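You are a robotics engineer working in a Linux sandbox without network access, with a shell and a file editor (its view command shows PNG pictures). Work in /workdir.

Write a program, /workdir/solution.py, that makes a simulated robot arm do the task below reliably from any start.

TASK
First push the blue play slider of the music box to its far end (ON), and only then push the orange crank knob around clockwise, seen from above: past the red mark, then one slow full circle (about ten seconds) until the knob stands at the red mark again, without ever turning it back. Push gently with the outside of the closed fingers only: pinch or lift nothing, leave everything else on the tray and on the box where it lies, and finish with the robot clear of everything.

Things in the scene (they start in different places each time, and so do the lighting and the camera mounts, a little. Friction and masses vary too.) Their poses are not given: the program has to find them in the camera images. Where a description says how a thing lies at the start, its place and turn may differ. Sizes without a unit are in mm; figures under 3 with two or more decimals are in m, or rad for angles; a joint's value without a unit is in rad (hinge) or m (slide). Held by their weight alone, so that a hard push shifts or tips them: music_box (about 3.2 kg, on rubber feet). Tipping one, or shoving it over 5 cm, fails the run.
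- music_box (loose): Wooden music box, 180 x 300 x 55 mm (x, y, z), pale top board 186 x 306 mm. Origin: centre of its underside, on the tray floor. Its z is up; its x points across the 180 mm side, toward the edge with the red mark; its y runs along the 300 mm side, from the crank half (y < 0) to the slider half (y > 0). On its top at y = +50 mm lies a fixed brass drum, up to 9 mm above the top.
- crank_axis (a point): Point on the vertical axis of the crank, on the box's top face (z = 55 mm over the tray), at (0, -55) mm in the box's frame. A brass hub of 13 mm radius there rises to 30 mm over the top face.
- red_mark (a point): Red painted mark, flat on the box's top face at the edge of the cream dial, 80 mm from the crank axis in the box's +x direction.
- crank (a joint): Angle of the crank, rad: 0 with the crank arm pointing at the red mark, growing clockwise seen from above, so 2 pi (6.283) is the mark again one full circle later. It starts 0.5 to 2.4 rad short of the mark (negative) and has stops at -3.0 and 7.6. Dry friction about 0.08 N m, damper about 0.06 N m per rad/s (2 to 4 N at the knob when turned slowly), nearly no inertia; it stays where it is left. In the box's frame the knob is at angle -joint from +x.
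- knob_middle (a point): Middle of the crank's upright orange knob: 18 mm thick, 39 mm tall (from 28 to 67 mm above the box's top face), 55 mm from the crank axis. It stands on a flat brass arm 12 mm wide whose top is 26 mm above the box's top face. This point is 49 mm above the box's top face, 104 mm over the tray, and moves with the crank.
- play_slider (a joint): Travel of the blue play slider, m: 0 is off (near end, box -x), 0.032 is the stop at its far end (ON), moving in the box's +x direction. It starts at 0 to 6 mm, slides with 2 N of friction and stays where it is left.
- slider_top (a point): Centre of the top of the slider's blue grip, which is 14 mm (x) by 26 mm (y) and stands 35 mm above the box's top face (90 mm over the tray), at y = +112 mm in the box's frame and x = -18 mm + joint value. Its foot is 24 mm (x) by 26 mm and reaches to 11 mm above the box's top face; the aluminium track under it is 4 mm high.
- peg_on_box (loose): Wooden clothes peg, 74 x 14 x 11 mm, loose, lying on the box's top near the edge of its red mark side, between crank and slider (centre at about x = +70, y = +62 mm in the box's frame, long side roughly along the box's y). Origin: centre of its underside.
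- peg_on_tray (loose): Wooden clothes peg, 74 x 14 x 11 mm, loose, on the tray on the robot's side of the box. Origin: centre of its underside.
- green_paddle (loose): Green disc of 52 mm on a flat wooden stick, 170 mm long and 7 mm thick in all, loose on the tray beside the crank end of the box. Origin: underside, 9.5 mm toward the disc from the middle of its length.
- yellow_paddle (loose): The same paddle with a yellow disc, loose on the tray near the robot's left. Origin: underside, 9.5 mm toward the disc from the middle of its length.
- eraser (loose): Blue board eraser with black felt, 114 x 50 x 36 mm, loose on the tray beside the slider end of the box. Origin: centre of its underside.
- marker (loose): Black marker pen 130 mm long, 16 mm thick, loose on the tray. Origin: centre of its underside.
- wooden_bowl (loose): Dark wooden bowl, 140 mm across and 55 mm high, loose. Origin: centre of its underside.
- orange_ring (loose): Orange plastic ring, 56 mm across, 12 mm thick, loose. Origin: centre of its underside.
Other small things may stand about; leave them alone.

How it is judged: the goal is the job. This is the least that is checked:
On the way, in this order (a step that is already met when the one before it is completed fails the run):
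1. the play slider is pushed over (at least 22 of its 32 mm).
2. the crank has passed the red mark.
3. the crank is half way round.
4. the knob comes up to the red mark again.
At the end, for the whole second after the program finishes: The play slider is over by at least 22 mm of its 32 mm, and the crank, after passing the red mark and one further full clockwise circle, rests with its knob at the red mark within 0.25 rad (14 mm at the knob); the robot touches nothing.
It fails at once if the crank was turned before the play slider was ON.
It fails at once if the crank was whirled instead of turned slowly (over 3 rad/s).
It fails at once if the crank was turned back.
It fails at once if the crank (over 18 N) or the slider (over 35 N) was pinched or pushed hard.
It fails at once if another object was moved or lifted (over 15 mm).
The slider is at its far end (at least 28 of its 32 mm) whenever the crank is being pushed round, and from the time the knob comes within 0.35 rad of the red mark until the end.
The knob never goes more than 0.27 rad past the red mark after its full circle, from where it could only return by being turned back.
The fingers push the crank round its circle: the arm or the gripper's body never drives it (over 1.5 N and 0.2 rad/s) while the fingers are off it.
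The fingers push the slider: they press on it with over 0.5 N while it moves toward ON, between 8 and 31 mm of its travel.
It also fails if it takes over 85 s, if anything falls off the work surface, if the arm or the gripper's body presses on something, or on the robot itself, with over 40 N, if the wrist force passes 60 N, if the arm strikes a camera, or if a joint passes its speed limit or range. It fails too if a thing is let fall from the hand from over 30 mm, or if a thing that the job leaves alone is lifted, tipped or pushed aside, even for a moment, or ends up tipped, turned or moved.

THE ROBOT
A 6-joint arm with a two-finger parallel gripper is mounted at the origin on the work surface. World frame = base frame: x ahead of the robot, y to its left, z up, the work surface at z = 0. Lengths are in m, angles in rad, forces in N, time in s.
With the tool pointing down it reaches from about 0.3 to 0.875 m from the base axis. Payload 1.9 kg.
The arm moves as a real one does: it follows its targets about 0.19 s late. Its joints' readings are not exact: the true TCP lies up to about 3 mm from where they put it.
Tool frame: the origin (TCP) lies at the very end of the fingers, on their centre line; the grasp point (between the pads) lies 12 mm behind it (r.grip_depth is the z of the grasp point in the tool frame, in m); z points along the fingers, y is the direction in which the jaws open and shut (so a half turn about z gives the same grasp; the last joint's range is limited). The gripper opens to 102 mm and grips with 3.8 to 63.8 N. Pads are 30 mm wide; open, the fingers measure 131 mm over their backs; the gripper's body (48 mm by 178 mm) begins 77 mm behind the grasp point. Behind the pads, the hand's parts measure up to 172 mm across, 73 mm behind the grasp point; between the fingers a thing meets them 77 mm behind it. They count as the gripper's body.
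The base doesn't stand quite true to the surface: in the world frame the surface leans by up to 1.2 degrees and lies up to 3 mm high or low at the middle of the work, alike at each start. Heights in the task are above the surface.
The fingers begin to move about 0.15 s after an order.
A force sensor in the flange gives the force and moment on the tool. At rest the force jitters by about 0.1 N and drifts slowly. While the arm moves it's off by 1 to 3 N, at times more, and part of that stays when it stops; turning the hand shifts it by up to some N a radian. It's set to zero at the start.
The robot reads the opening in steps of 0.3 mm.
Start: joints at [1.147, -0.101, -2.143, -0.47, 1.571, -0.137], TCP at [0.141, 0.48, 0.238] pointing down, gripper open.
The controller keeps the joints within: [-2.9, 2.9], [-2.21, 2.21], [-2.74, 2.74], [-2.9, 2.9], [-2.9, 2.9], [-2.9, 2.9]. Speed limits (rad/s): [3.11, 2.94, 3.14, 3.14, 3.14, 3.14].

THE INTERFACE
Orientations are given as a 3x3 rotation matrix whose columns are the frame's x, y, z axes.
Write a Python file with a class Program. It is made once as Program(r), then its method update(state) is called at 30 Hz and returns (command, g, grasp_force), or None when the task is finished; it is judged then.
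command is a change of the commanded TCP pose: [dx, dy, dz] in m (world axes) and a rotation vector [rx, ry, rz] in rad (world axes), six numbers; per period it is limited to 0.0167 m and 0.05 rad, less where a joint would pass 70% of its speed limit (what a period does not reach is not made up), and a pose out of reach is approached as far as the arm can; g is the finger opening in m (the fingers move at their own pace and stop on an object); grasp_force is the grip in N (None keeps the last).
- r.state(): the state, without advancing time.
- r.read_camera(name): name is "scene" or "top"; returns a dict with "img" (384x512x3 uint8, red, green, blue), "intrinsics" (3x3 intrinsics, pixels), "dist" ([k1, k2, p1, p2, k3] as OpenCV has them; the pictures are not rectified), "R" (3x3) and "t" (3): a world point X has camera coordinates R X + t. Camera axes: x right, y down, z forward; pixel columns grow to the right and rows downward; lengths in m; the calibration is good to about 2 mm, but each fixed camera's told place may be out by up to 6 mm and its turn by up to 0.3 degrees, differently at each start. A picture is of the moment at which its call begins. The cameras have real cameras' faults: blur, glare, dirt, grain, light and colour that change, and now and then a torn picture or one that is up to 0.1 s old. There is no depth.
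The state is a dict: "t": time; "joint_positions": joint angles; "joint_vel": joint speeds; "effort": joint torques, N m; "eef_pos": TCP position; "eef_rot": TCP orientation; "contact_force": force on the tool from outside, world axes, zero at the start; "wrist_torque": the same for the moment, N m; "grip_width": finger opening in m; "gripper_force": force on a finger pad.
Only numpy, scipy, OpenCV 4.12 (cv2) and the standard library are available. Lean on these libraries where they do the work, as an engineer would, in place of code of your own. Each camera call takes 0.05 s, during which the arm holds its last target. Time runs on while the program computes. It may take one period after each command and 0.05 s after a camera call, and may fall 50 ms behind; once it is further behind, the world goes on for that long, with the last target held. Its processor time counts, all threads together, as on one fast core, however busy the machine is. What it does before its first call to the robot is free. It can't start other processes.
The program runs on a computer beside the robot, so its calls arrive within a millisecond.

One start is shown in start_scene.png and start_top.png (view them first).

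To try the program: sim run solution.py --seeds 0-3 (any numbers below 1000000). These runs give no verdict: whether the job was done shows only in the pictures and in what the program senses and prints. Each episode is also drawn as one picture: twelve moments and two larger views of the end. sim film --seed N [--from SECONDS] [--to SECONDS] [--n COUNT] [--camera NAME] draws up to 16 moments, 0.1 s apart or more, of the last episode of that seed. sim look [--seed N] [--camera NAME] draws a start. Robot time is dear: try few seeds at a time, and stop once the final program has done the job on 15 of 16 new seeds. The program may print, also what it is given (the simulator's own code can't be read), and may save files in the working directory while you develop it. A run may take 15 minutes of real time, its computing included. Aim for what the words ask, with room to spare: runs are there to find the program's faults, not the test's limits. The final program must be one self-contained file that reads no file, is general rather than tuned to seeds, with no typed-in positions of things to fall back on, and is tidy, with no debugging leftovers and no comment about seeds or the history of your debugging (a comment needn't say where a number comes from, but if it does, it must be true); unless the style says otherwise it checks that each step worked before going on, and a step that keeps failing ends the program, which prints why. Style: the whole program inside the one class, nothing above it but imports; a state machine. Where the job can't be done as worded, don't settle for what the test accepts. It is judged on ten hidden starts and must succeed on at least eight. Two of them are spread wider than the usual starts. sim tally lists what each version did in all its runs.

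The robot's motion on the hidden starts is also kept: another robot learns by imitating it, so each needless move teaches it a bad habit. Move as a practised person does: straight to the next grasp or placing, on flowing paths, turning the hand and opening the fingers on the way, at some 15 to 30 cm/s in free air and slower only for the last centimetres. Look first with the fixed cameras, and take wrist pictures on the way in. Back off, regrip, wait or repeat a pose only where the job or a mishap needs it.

View /workdir/start_scene.png

View /workdir/start_top.png

```bash
cd /workdir; ls -la; sim --help; sim run --help; sim look --help; sim film --help; python -V; nproc
```

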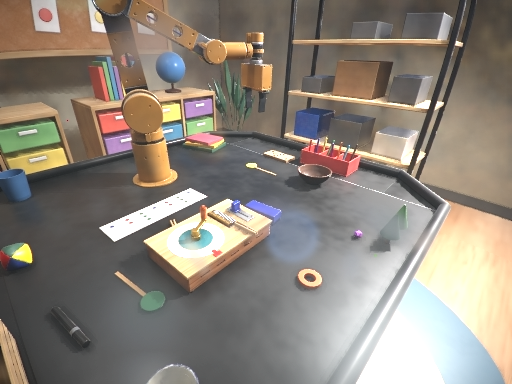

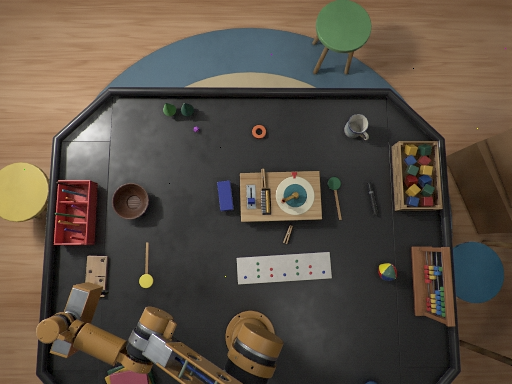

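```text
total 524
drwxr-xr-x  3 agent agent   4096 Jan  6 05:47 .
drwxr-xr-x 23 root  root    4096 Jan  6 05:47 ..
drwxr-xr-x  2 agent agent   4096 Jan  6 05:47 pics
-rw-r--r--  1 agent agent 247875 Jan  1  1970 start_scene.png
-rw-r--r--  1 agent agent 270976 Jan  1  1970 start_top.png
usage: sim [-h] {run,look,film,tally} ...

positional arguments:
  {run,look,film,tally}

options:
  -h, --help            show this help message and exit
usage: sim run [-h] [--seeds SEEDS] [--film] program

positional arguments:
  program

options:
  -h, --help     show this help message and exit
  --seeds SEEDS
  --film
usage: sim look [-h] [--seed SEED] [--camera CAMERA]

options:
  -h, --help       show this help message and exit
  --seed SEED
  --camera CAMERA
usage: sim film [-h] [--seed SEED] [--from START] [--to STOP] [--n N]
                [--camera CAMERA]

options:
  -h, --help       show this help message and exit
  --seed SEED
  --from START
  --to STOP
  --n N
  --camera CAMERA
Python 3.13.15
4
```

```bash
cd /workdir; ls pics; for s in 0 1 2; do sim look --seed $s; done; sim look --seed 3 --camera top; ls -la pics; sim tally; python -c "import cv2, scipy, numpy; print(cv2.__version__, scipy.__version__, numpy.__version__)"
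```

```text
picture: /workdir/pics/look_1.png
picture: /workdir/pics/look_2.png
picture: /workdir/pics/look_3.png
picture: /workdir/pics/look_4.png
total 1288
drwxr-xr-x 2 agent agent   4096 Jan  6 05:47 .
drwxr-xr-x 3 agent agent   4096 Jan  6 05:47 ..
-rw-r--r-- 1 agent agent 441680 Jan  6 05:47 look_1.png
-rw-r--r-- 1 agent agent 275475 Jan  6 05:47 look_2.png
-rw-r--r-- 1 agent agent 263917 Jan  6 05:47 look_3.png
-rw-r--r-- 1 agent agent 322557 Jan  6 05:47 look_4.png
no runs yet
4.12.0 1.16.1 2.3.5
```

View /workdir/pics/look_1.png

View /workdir/pics/look_4.png

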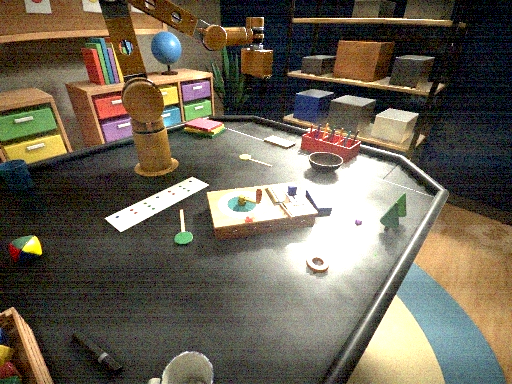

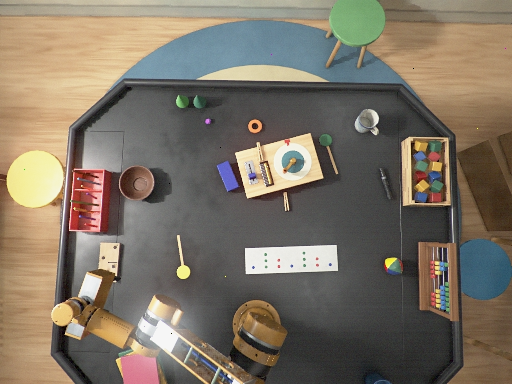

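```bash
cd /workdir; mkdir -p data; cat > cap.py <<'E'
import numpy as np, pickle, os, glob
class Program:
    def __init__(s, r):
        s.r=r
    def update(s, st):
        d={'state':st,'top':[],'scene':[]}
        for i in range(4):
            for c in ('top','scene'):
                d[c].append(s.r.read_camera(c))
        n=len(glob.glob('/workdir/data/cap_*.pkl'))
        pickle.dump(d,open('/workdir/data/cap_%03d.pkl'%n,'wb'))
        print(n, [a for a in dir(s.r) if not a.startswith('_')], s.r.grip_depth)
        if n==0:
            print(st)
            for c in ('top','scene'): print({k:v for k,v in d[c][0].items() if k!='img'})
        return None
E
time sim run cap.py --seeds 0-3; ls data pics
```

```text
seed 0: ran (1.7 s)
  peaks (forces smoothed over 0.04 s; joint_speed as a share of its limit): {'wrist_N': 0.02, 'joint_speed': 0.0}
  printed:
    3 ['Unreachable', 'grip_depth', 'read_camera', 'state'] -0.0115
seed 1: ran (1.7 s)
  peaks (forces smoothed over 0.04 s; joint_speed as a share of its limit): {'wrist_N': 0.02, 'joint_speed': 0.0}
  printed:
    1 ['Unreachable', 'grip_depth', 'read_camera', 'state'] -0.0115
seed 2: ran (1.7 s)
  peaks (forces smoothed over 0.04 s; joint_speed as a share of its limit): {'wrist_N': 0.02, 'joint_speed': 0.0}
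  printed:
    2 ['Unreachable', 'grip_depth', 'read_camera', 'state'] -0.0115
seed 3: ran (1.7 s)
  peaks (forces smoothed over 0.04 s; joint_speed as a share of its limit): {'wrist_N': 0.02, 'joint_speed': 0.0}
  printed:
    0 ['Unreachable', 'grip_depth', 'read_camera', 'state'] -0.0115
    {'t': 0.0, 'joint_positions': array([ 1.1470163 , -0.10090004, -2.14342151, -0.46979212,  1.57082983,
           -0.13700061]), 'joint_vel': array([-0.00074221,  0.00076402,  0.00038993,  0.00089712, -0.0001304 ,
           -0.00095884]), 'effort': array([-2.59270380e-01, -1.54892079e+01,  1.93674951e+01, -4.50829772e+00,
           -3.09395618e-03, -1.54224298e-03]), 'eef_pos': array([0.141199  , 0.47911575, 0.23769392]), 'eef_rot': array([[ 2.82863887e-01,  9.59159705e-01, -8.25412743e-04],
           [ 9.59158158e-01, -2.82864935e-01, -1.74825492e-03],
           [-1.91033600e-03, -2.97183183e-04, -9.99998131e-01]]), 'contact_force': array([0., 0., 0.]), 'wrist_torque': array([-0.00782923,  0.00122627,  0.00596842]), 'gripper_force': 0.0, 'grip_width': 0.102044}
    {'intrinsics': array([[370.96533333,   0.        , 257.036     ],
           [  0.        , 371.09866667, 191.57466667],
           [  0.        ,   0.        ,   1.        ]]), 'dist': array([ 8.700e-03, -5.664e-02, -3.500e-04,  8.000e-05,  3.764e-02]), 'R': array([[ 2.32599869e-02, -9.99727183e-01,  2.12916307e-03],
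           [-9.94607116e-01, -2.33560732e-02, -1.01050374e-01],
           [ 1.01072535e-01,  2.32749636e-04, -9.94879032e-01]]), 't': array([-0.0076903 ,  0.51118649,  1.43584618])}
    {'intrinsics': array([[260.304,   0.   , 240.532],
           [  0.   , 259.232, 197.212],
           [  0.   ,   0.   ,   1.   ]]), 'dist': array([ 0.023, -0.038,  0.   ,  0.   ,  0.   ]), 'R': array([[ 0.71801379,  0.69571839, -0.02078737],
           [ 0.36156663, -0.39834063, -0.84296757],
           [-0.5947485 ,  0.59774632, -0.53756262]]), 't': array([-0.36085427, -0.13596166,  1.15557947])}
4 run
data:
cap_000.pkl
cap_001.pkl
cap_002.pkl
cap_003.pkl

pics:
look_1.png
look_2.png
look_3.png
look_4.png

real	0m8.982s
user	0m0.040s
sys	0m0.012s
```

```bash
cd /workdir; cd data; mv cap_003.pkl s000.pkl; mv cap_001.pkl s001.pkl; mv cap_002.pkl s002.pkl; mv cap_000.pkl s003.pkl; cd ..
cat > cap.py <<'E'
import numpy as np, pickle, zlib
class Program:
    def __init__(s, r):
        s.r=r
    def update(s, st):
        d={'state':st,'top':[],'scene':[]}
        for i in range(3):
            for c in ('top','scene'):
                d[c].append(s.r.read_camera(c))
        n='%08x'%zlib.crc32(d['top'][0]['t'].tobytes())
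        pickle.dump(d,open('/workdir/data/cap_%s.pkl'%n,'wb'))
        print('CAP',n)
        return None
E
cat > rename.py <<'E'
import re,sys,os
txt=sys.stdin.read()
for m in re.finditer(r'seed (\d+):.*?CAP (\w+)',txt,re.S):
    os.rename('data/cap_%s.pkl'%m[2],'data/s%03d.pkl'%int(m[1]))
print(txt[-300:])
E
sim run cap.py --seeds 4-19 | python rename.py; ls data
cat > viewcrop.py <<'E'
import pickle,cv2,numpy as np,sys,glob
def proj(c,P):
    return cv2.projectPoints(np.array(P,float).reshape(-1,3),cv2.Rodrigues(c['R'])[0],c['t'],c['intrinsics'],c['dist'])[0].reshape(-1,2)
def ortho(c,z,x0=.33,x1=.83,y0=-.33,y1=.27,res=.0015):
    X,Y=np.meshgrid(np.arange(x1,x0,-res),np.arange(y1,y0,-res),indexing='ij')
    uv=proj(c,np.c_[X.ravel(),Y.ravel(),np.full(X.size,z)]).reshape(*X.shape,2).astype(np.float32)
    return cv2.remap(c['img'],uv[...,0],uv[...,1],cv2.INTER_CUBIC)
if __name__=='__main__':
  for cam in ('top','scene'):
    T=[ortho(pickle.load(open(f,'rb'))[cam][0],.055) for f in sorted(glob.glob('data/s*.pkl'))[:20]]
    cv2.imwrite('o_%s.png'%cam,np.vstack([np.hstack(T[i:i+5]) for i in range(0,20,5)])[...,::-1])
E
python viewcrop.py
```

View /workdir/o_top.png

View /workdir/o_scene.png

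```text
ces smoothed over 0.04 s; joint_speed as a share of its limit): {'wrist_N': 0.02, 'joint_speed': 0.0}
  printed:
    CAP 6ad28af1
seed 19: ran (1.6 s)
  peaks (forces smoothed over 0.04 s; joint_speed as a share of its limit): {'wrist_N': 0.02, 'joint_speed': 0.0}
  printed:
    CAP 32a67806
16 run

s000.pkl
s001.pkl
s002.pkl
s003.pkl
s004.pkl
s005.pkl
s006.pkl
s007.pkl
s008.pkl
s009.pkl
s010.pkl
s011.pkl
s012.pkl
s013.pkl
s014.pkl
s015.pkl
s016.pkl
s017.pkl
s018.pkl
s019.pkl
```

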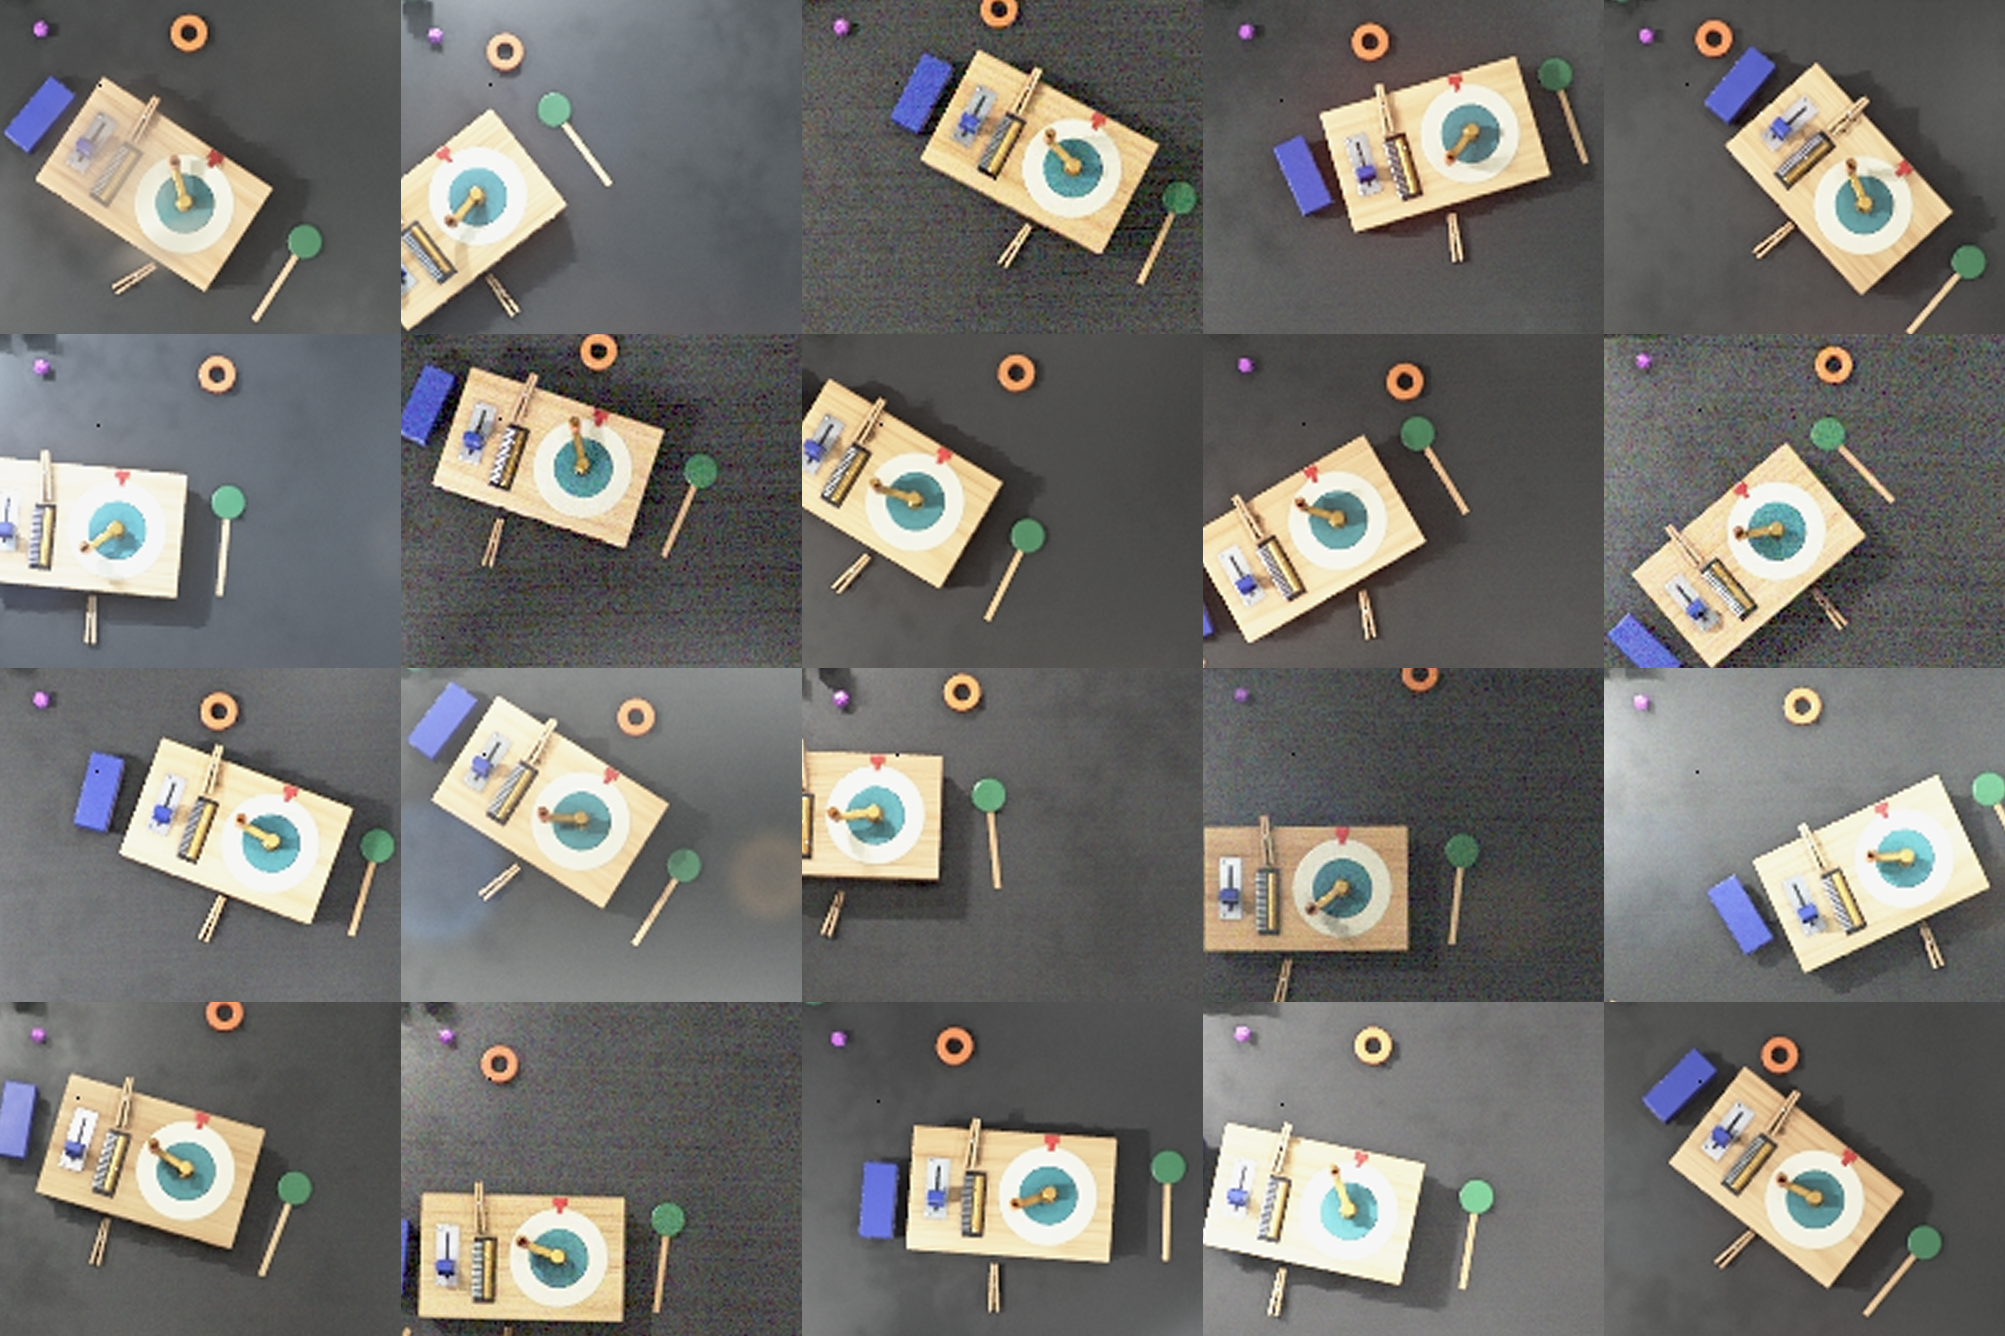

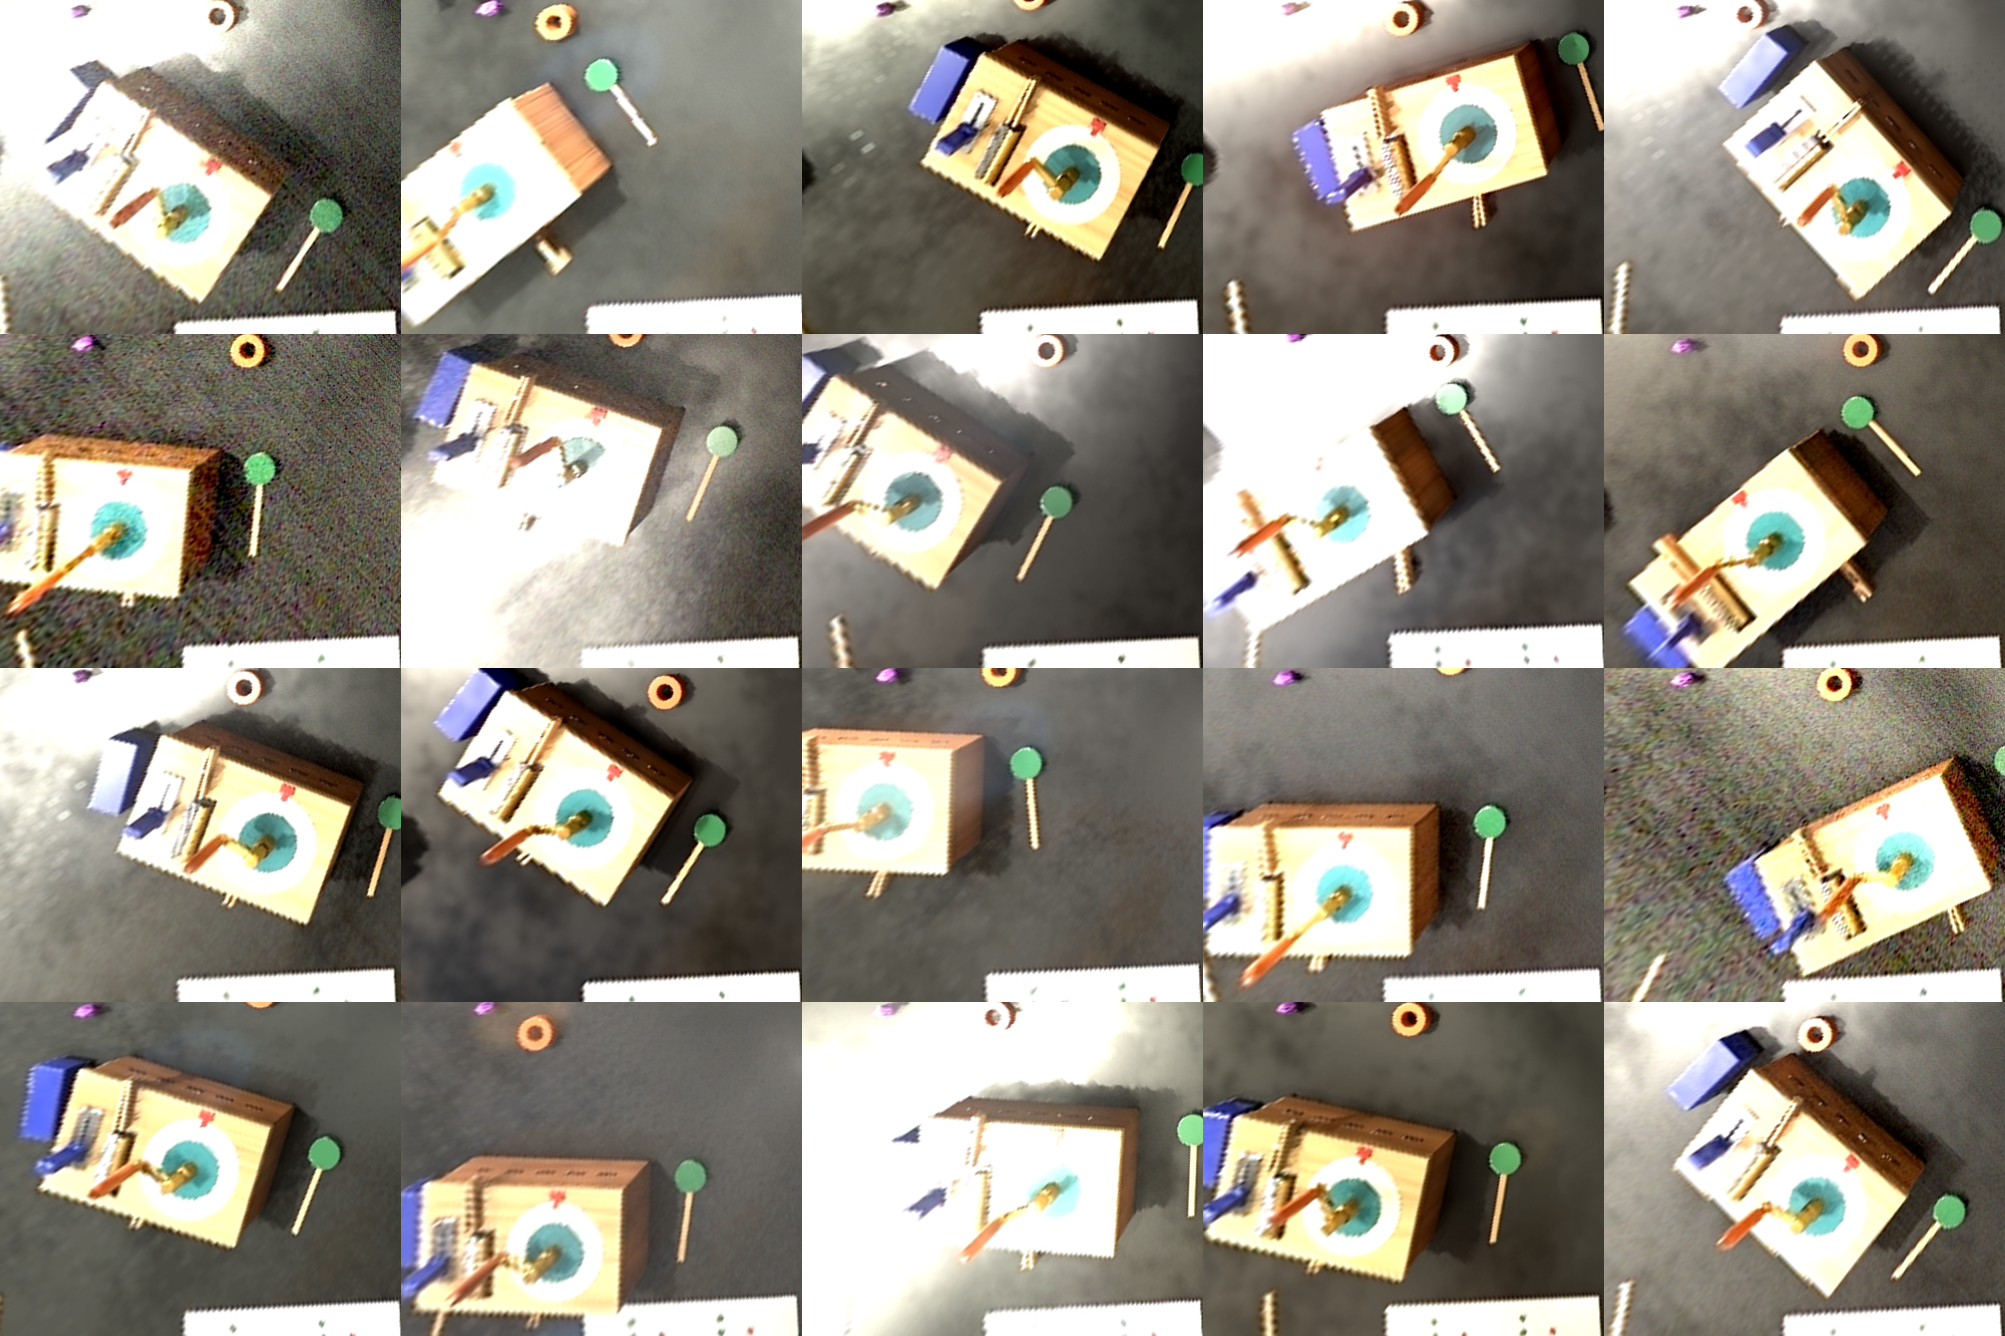

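```bash
cd /workdir; cat > exp1.py <<'E'
import numpy as np, pickle
from scipy.spatial.transform import Rotation as Ro
def Rd(psi): return np.array([[np.cos(psi),np.sin(psi),0],[np.sin(psi),-np.cos(psi),0],[0,0,-1]])
class Program:
    def __init__(s, r):
        s.r=r; s.g=s.run(); s.log=[]; s.pics=[]
        st=r.state(); s.p=st['eef_pos'].copy(); s.R=st['eef_rot'].copy(); s.psi=np.arctan2(s.R[1,0],s.R[0,0])
    def move(s,p,psi,T):
        p0,a0=s.p.copy(),s.psi; n=int(T*30)
        for i in range(1,n+1):
            u=i/n; u=u*u*(3-2*u)
            yield p0+(np.array(p)-p0)*u, a0+(psi-a0)*u
    def hold(s,T):
        for i in range(int(T*30)): yield s.p,s.psi
    def snap(s):
        s.pics.append((s.r.state(),[s.r.read_camera('scene') for i in range(3)],s.r.read_camera('top')))
    def run(s):
        yield from s.move([.5,.15,.2],0,2.2); yield from s.hold(.5); s.snap()
        a=np.arctan2(-.49+.28,.995-.75)
        yield from s.move([.75,-.28,.34],a,2.4); yield from s.hold(.5); s.snap()
        yield from s.move(s.p,a+np.pi/4,1); yield from s.hold(.4); s.snap()
        yield from s.move(s.p,a+np.pi/2,1); yield from s.hold(.4); s.snap()
        yield from s.move([.55,0,.2],a+np.pi/2,1.6); yield from s.hold(.4); s.snap()
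        p0=s.p.copy(); a0=s.psi
        for i in range(150):
            th=i/30*.63
            yield p0+.06*np.array([np.cos(th)-1,-np.sin(th),0]), a0-th
        yield from s.hold(.6); s.snap()
    def update(s, st):
        s.log.append((st,s.p.copy(),s.psi))
        try: p,psi=next(s.g)
        except StopIteration:
            pickle.dump((s.log,s.pics),open('/workdir/data/exp1.pk','wb')); return None
        R=Rd(psi); c=np.r_[p-s.p,Ro.from_matrix(R@s.R.T).as_rotvec()]
        s.p,s.psi,s.R=np.array(p),psi,R
        return c,0.0,20
E
sim run exp1.py --seeds 13; python -c "import matplotlib; print(matplotlib.__version__)"
cat > v1.py <<'E'
import pickle,cv2,numpy as np
from viewcrop import proj
log,pics=pickle.load(open('data/exp1.pk','rb'))
T=[];U=[]
for st,sc,top in pics:
    im=np.mean([c['img'] for c in sc],0).astype(np.uint8)
    u,v=proj(sc[0],st['eef_pos'])[0]
    print(st['eef_pos'],st['joint_positions'],st['grip_width'],u,v, np.linalg.norm(sc[0]['R']@st['eef_pos']+sc[0]['t']))
    T.append(cv2.resize(cv2.getRectSubPix(im,(110,110),(u,v-30)),None,fx=6,fy=6,interpolation=cv2.INTER_CUBIC))
    u,v=proj(top,st['eef_pos']+[0,0,.25])[0]
    U.append(cv2.resize(cv2.getRectSubPix(top['img'],(110,110),(u,v)),None,fx=6,fy=6,interpolation=cv2.INTER_CUBIC))
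cv2.imwrite('a.png',np.vstack([np.hstack(T[:3]),np.hstack(T[3:])])[...,::-1])
cv2.imwrite('b.png',np.vstack([np.hstack(U[:3]),np.hstack(U[3:])])[...,::-1])
np.set_printoptions(precision=3,suppress=True,linewidth=200)
for st,p,psi in log[::6]:
    print('%.2f'%st['t'],(p-st['eef_pos'])*1e3,st['contact_force'],st['wrist_torque'],'%.4f'%st['grip_width'])
E
python v1.py
```

View /workdir/a.png

View /workdir/b.png

```text
seed 13: ran (18.5 s)
  peaks (forces smoothed over 0.04 s; joint_speed as a share of its limit): {'wrist_N': 0.76, 'joint_speed': 0.37}
seed 13 drawn, picture: /workdir/pics/film_21_13.png
1 run
[0.499922   0.151037   0.20107844] [ 0.16243204  0.02619612 -2.14333036 -0.60106628  1.57038861  0.16119877] 0.000526 273.12223206401404 148.7018933852958 0.862524729197761
[ 0.74970799 -0.2803139   0.34142729] [-0.44300264  0.69157233 -0.82460116  0.05215628  1.57000736  0.26656518] 0.000526 219.7032217939517 177.3971216120427 0.36063430516834627
[ 0.75030364 -0.27931676  0.34078569] [-0.44192009  0.6928803  -0.82380173  0.05241258  1.57122707 -0.51689793] 0.000526 220.56561781157242 177.702599283933 0.36106708414103
[ 0.75034777 -0.27917637  0.3407522 ] [-0.44210837  0.69365071 -0.82208196  0.05430242  1.57246018 -1.30270803] 0.000526 220.66513211431615 177.70006905976697 0.36113068853494357
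[ 5.50663113e-01 -4.92902055e-04  2.00813629e-01] [-0.12597554  0.10413036 -2.05921024 -0.59347459  1.57245361 -0.98700756] 0.000526 252.6393629888782 167.66892708490082 0.7255971712492291
[ 0.43032875 -0.00057578  0.20093192] [-0.15974025 -0.25757226 -2.38691437 -0.55802676  1.56904803  2.10702387] 0.000526 223.70690118262036 156.72099216021027 0.8057615444127801
0.00 [0. 0. 0.] [0. 0. 0.] [ 0.    -0.003 -0.008] 0.1020
0.20 [ 7.786 -7.163 -0.82 ] [0.245 0.37  0.337] [ 0.02   0.027 -0.001] 0.0955
0.40 [ 20.1   -18.606  -2.353] [0.023 0.532 0.877] [ 0.009  0.031 -0.002] 0.0400
0.60 [ 29.889 -28.322  -4.032] [0.318 0.554 0.393] [0.024 0.026 0.01 ] 0.0013
0.80 [ 37.409 -35.718  -5.14 ] [1.377 1.247 0.126] [ 0.009  0.021 -0.026] 0.0005
1.00 [ 41.937 -40.373  -5.931] [0.917 2.027 0.212] [ 0.006  0.006 -0.018] 0.0005
1.20 [ 43.607 -42.194  -6.44 ] [1.492 2.034 0.389] [ 0.001  0.007 -0.025] 0.0005
1.40 [ 42.992 -40.712  -5.993] [ 1.488  3.589 -0.134] [-0.026  0.033 -0.022] 0.0005
1.60 [ 39.129 -36.634  -5.316] [3.046 3.824 0.517] [-0.011  0.02  -0.067] 0.0005
1.80 [ 32.281 -29.663  -4.336] [1.921 3.08  0.31 ] [-0.021 -0.014 -0.072] 0.0005
2.00 [ 22.41  -19.841  -2.931] [ 3.348  1.8   -0.26 ] [-0.023 -0.01  -0.085] 0.0005
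2.20 [ 9.132 -8.007 -1.484] [3.002 2.697 0.599] [-0.041 -0.011 -0.092] 0.0005
2.40 [ 1.497 -1.758 -0.77 ] [2.741 2.408 0.472] [-0.015 -0.005 -0.081] 0.0005
2.60 [ 0.254 -1.246 -1.233] [2.859 3.362 0.786] [ 0.015  0.022 -0.104] 0.0005
3.00 [ 1.084 -2.686 -0.104] [3.108 3.31  0.709] [-0.001  0.033 -0.108] 0.0005
3.20 [  7.59  -14.714   3.394] [ 2.947  3.565 -0.344] [ 0.028 -0.001 -0.095] 0.0005
3.40 [ 14.61  -26.634   7.457] [ 3.342  3.713 -0.69 ] [ 0.019  0.013 -0.099] 0.0005
3.60 [ 20.062 -36.199  10.62 ] [ 3.991  3.654 -0.182] [ 0.033  0.009 -0.091] 0.0005
3.80 [ 24.103 -43.411  12.851] [3.791 2.918 0.278] [ 0.008  0.005 -0.109] 0.0005
4.00 [ 26.602 -47.782  14.204] [4.249 2.276 0.544] [ 0.013  0.029 -0.117] 0.0005
4.20 [ 27.59  -49.285  14.705] [ 3.74   3.934 -0.872] [ 0.002  0.025 -0.123] 0.0005
4.40 [ 27.057 -47.928  14.39 ] [5.042 2.361 0.167] [-0.005 -0.003 -0.143] 0.0005
4.60 [ 24.94  -43.717  13.187] [4.541 2.568 0.566] [-0.006 -0.002 -0.155] 0.0005
4.80 [ 21.271 -36.695  11.255] [4.668 3.005 0.406] [-0.015 -0.008 -0.159] 0.0005
5.00 [ 16.04  -26.933   8.583] [4.654 2.663 0.356] [-0.025  0.006 -0.173] 0.0005
5.20 [  9.229 -14.459   5.284] [5.68  2.929 0.227] [-0.037 -0.019 -0.165] 0.0005
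5.40 [ 2.152 -1.555  2.005] [5.297 2.016 0.358] [-0.063 -0.022 -0.169] 0.0005
5.60 [ 0.566  0.23  -0.582] [5.636 2.264 0.316] [-0.     0.006 -0.169] 0.0005
5.80 [ 0.292  0.314 -1.427] [5.664 2.733 0.307] [-0.007  0.005 -0.179] 0.0005
6.20 [-0.17  -0.418 -0.806] [4.886 3.692 0.798] [ 0.     0.019 -0.183] 0.0005
6.40 [-0.162 -0.412 -0.794] [5.881 2.756 0.838] [ 0.007  0.008 -0.151] 0.0005
6.60 [-0.163 -0.398 -0.798] [ 4.05   3.134 -0.673] [-0.017 -0.017 -0.14 ] 0.0005
6.80 [-0.208 -0.488 -0.805] [ 4.233  2.649 -0.323] [-0.011 -0.008 -0.097] 0.0005
7.00 [-0.227 -0.547 -0.809] [3.809 2.355 0.271] [-0.009  0.022 -0.068] 0.0005
7.20 [-0.255 -0.616 -0.765] [ 3.507  2.61  -0.031] [ 0.002 -0.007 -0.063] 0.0005
7.40 [-0.304 -0.683 -0.786] [3.309 2.958 0.48 ] [-0.011  0.01  -0.083] 0.0005
7.80 [-0.311 -0.728 -0.786] [3.476 3.141 0.602] [ 0.006  0.016 -0.094] 0.0005
8.00 [-0.328 -0.759 -0.775] [2.578 2.344 0.158] [-0.016  0.001 -0.063] 0.0005
8.20 [-0.357 -0.828 -0.774] [1.976 2.122 0.073] [ 0.008  0.018 -0.052] 0.0005
8.40 [-0.357 -0.899 -0.683] [ 1.37   2.542 -0.059] [-0.001  0.016 -0.012] 0.0005
8.60 [-0.372 -0.956 -0.685] [ 1.138  2.195 -0.001] [ 0.01   0.008 -0.02 ] 0.0005
8.80 [-0.378 -0.97  -0.684] [0.699 1.316 0.159] [-0.011  0.014 -0.001] 0.0005
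9.00 [-0.348 -0.824 -0.752] [1.075 1.636 0.486] [-0.011  0.013  0.012] 0.0005
9.40 [-7.731 11.041 -5.032] [1.175 1.521 0.293] [-0.035 -0.029 -0.001] 0.0005
9.60 [-19.62   29.242 -12.202] [1.9   1.112 1.28 ] [-0.057 -0.014 -0.004] 0.0005
9.80 [-29.205  41.641 -20.144] [1.95  1.252 1.899] [-0.035 -0.019  0.02 ] 0.0005
10.00 [-34.402  47.929 -24.472] [1.125 1.775 0.17 ] [-0.01  -0.017  0.002] 0.0005
10.20 [-34.987  48.088 -25.099] [2.059 1.996 0.137] [-0.008  0.022  0.008] 0.0005
10.40 [-31.008  42.225 -22.395] [0.667 1.623 0.877] [-0.003  0.036 -0.022] 0.0005
10.60 [-22.456  30.416 -16.461] [ 1.06   0.633 -0.208] [0.035 0.013 0.017] 0.0005
10.80 [-9.387 12.611 -7.407] [ 1.173  2.2   -0.538] [0.042 0.042 0.006] 0.0005
11.00 [-1.763  1.713 -1.935] [1.398 2.206 0.165] [ 0.012  0.011 -0.003] 0.0005
11.20 [-0.663  0.493 -0.814] [ 1.293  1.486 -0.151] [-0.013  0.004  0.001] 0.0005
11.60 [-0.58  -6.337 -0.756] [ 0.942  2.177 -0.028] [ 0.025 -0.004 -0.012] 0.0005
11.80 [-1.359 -8.224 -0.739] [1.081 2.094 0.324] [-0.014  0.005 -0.013] 0.0005
12.00 [-2.22  -8.085 -0.718] [ 2.049  2.386 -0.702] [ 0.006 -0.    -0.03 ] 0.0005
12.20 [-3.077 -7.785 -0.736] [2.101 3.291 0.365] [-0.004  0.007 -0.052] 0.0005
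12.40 [-3.866 -7.373 -0.714] [2.365 3.322 1.079] [-0.011  0.022 -0.074] 0.0005
12.60 [-4.601 -6.866 -0.728] [ 3.34   3.283 -0.291] [-0.014  0.005 -0.046] 0.0005
12.80 [-5.276 -6.271 -0.746] [3.238 3.392 0.733] [ 0.004  0.027 -0.079] 0.0005
13.00 [-5.868 -5.583 -0.741] [4.47  3.507 0.181] [-0.003  0.013 -0.096] 0.0005
13.20 [-6.374 -4.841 -0.764] [3.52  2.616 0.694] [ 0.001  0.02  -0.098] 0.0005
13.40 [-6.793 -4.057 -0.784] [4.478 2.655 0.35 ] [ 0.008 -0.    -0.128] 0.0005
13.60 [-7.096 -3.2   -0.806] [ 4.384  2.37  -0.622] [-0.007 -0.018 -0.119] 0.0005
13.80 [-7.393 -2.284 -0.921] [5.246 2.773 0.654] [ 0.003  0.027 -0.163] 0.0005
14.00 [-7.694 -1.342 -1.131] [5.831 2.634 0.38 ] [-0.009  0.003 -0.157] 0.0005
14.20 [-7.95  -0.364 -1.418] [ 6.034  2.908 -0.749] [-0.018 -0.009 -0.183] 0.0005
14.40 [-7.793  0.52  -1.407] [6.829 2.559 0.465] [-0.009  0.007 -0.206] 0.0005
14.60 [-7.527  1.448 -1.423] [ 7.703  1.082 -1.095] [-0.039 -0.008 -0.199] 0.0005
14.80 [-7.09   3.009 -1.429] [6.636 1.183 0.151] [ 0.006  0.017 -0.202] 0.0005
15.00 [-6.622  3.905 -1.441] [ 7.132  1.283 -0.094] [-0.007 -0.    -0.184] 0.0005
15.20 [-6.105  4.596 -1.477] [ 6.665  0.666 -1.15 ] [-0.019 -0.    -0.236] 0.0005
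15.40 [-5.482  5.203 -1.479] [7.105 1.301 0.391] [ 0.008 -0.003 -0.2  ] 0.0005
15.60 [-4.794  5.729 -1.497] [ 6.93  -0.562 -0.053] [-0.022  0.018 -0.218] 0.0005
15.80 [-4.035  6.172 -1.487] [ 7.947 -0.843  0.313] [-0.004  0.007 -0.227] 0.0005
16.00 [-3.226  6.522 -1.507] [ 6.524 -1.145 -0.381] [-0.03   0.007 -0.188] 0.0005
16.20 [-2.38   6.778 -1.51 ] [ 6.869 -1.29  -0.757] [-0.012  0.006 -0.208] 0.0005
16.40 [-1.522  6.926 -1.528] [ 6.772 -1.593  0.368] [ 0.004 -0.003 -0.206] 0.0005
16.60 [-0.976  1.007 -1.523] [ 6.56  -1.601  0.333] [ 0.013 -0.012 -0.205] 0.0005
16.80 [-0.49   0.018 -1.08 ] [ 7.278 -1.491  0.096] [-0.004  0.002 -0.19 ] 0.0005
17.00 [-0.324 -0.18  -0.932] [ 6.993 -2.028  0.292] [-0.001 -0.007 -0.201] 0.0005
Traceback (most recent call last):
  File "<string>", line 1, in <module>
    import matplotlib; print(matplotlib.__version__)
    ^^^^^^^^^^^^^^^^^
ModuleNotFoundError: No module named 'matplotlib'
```

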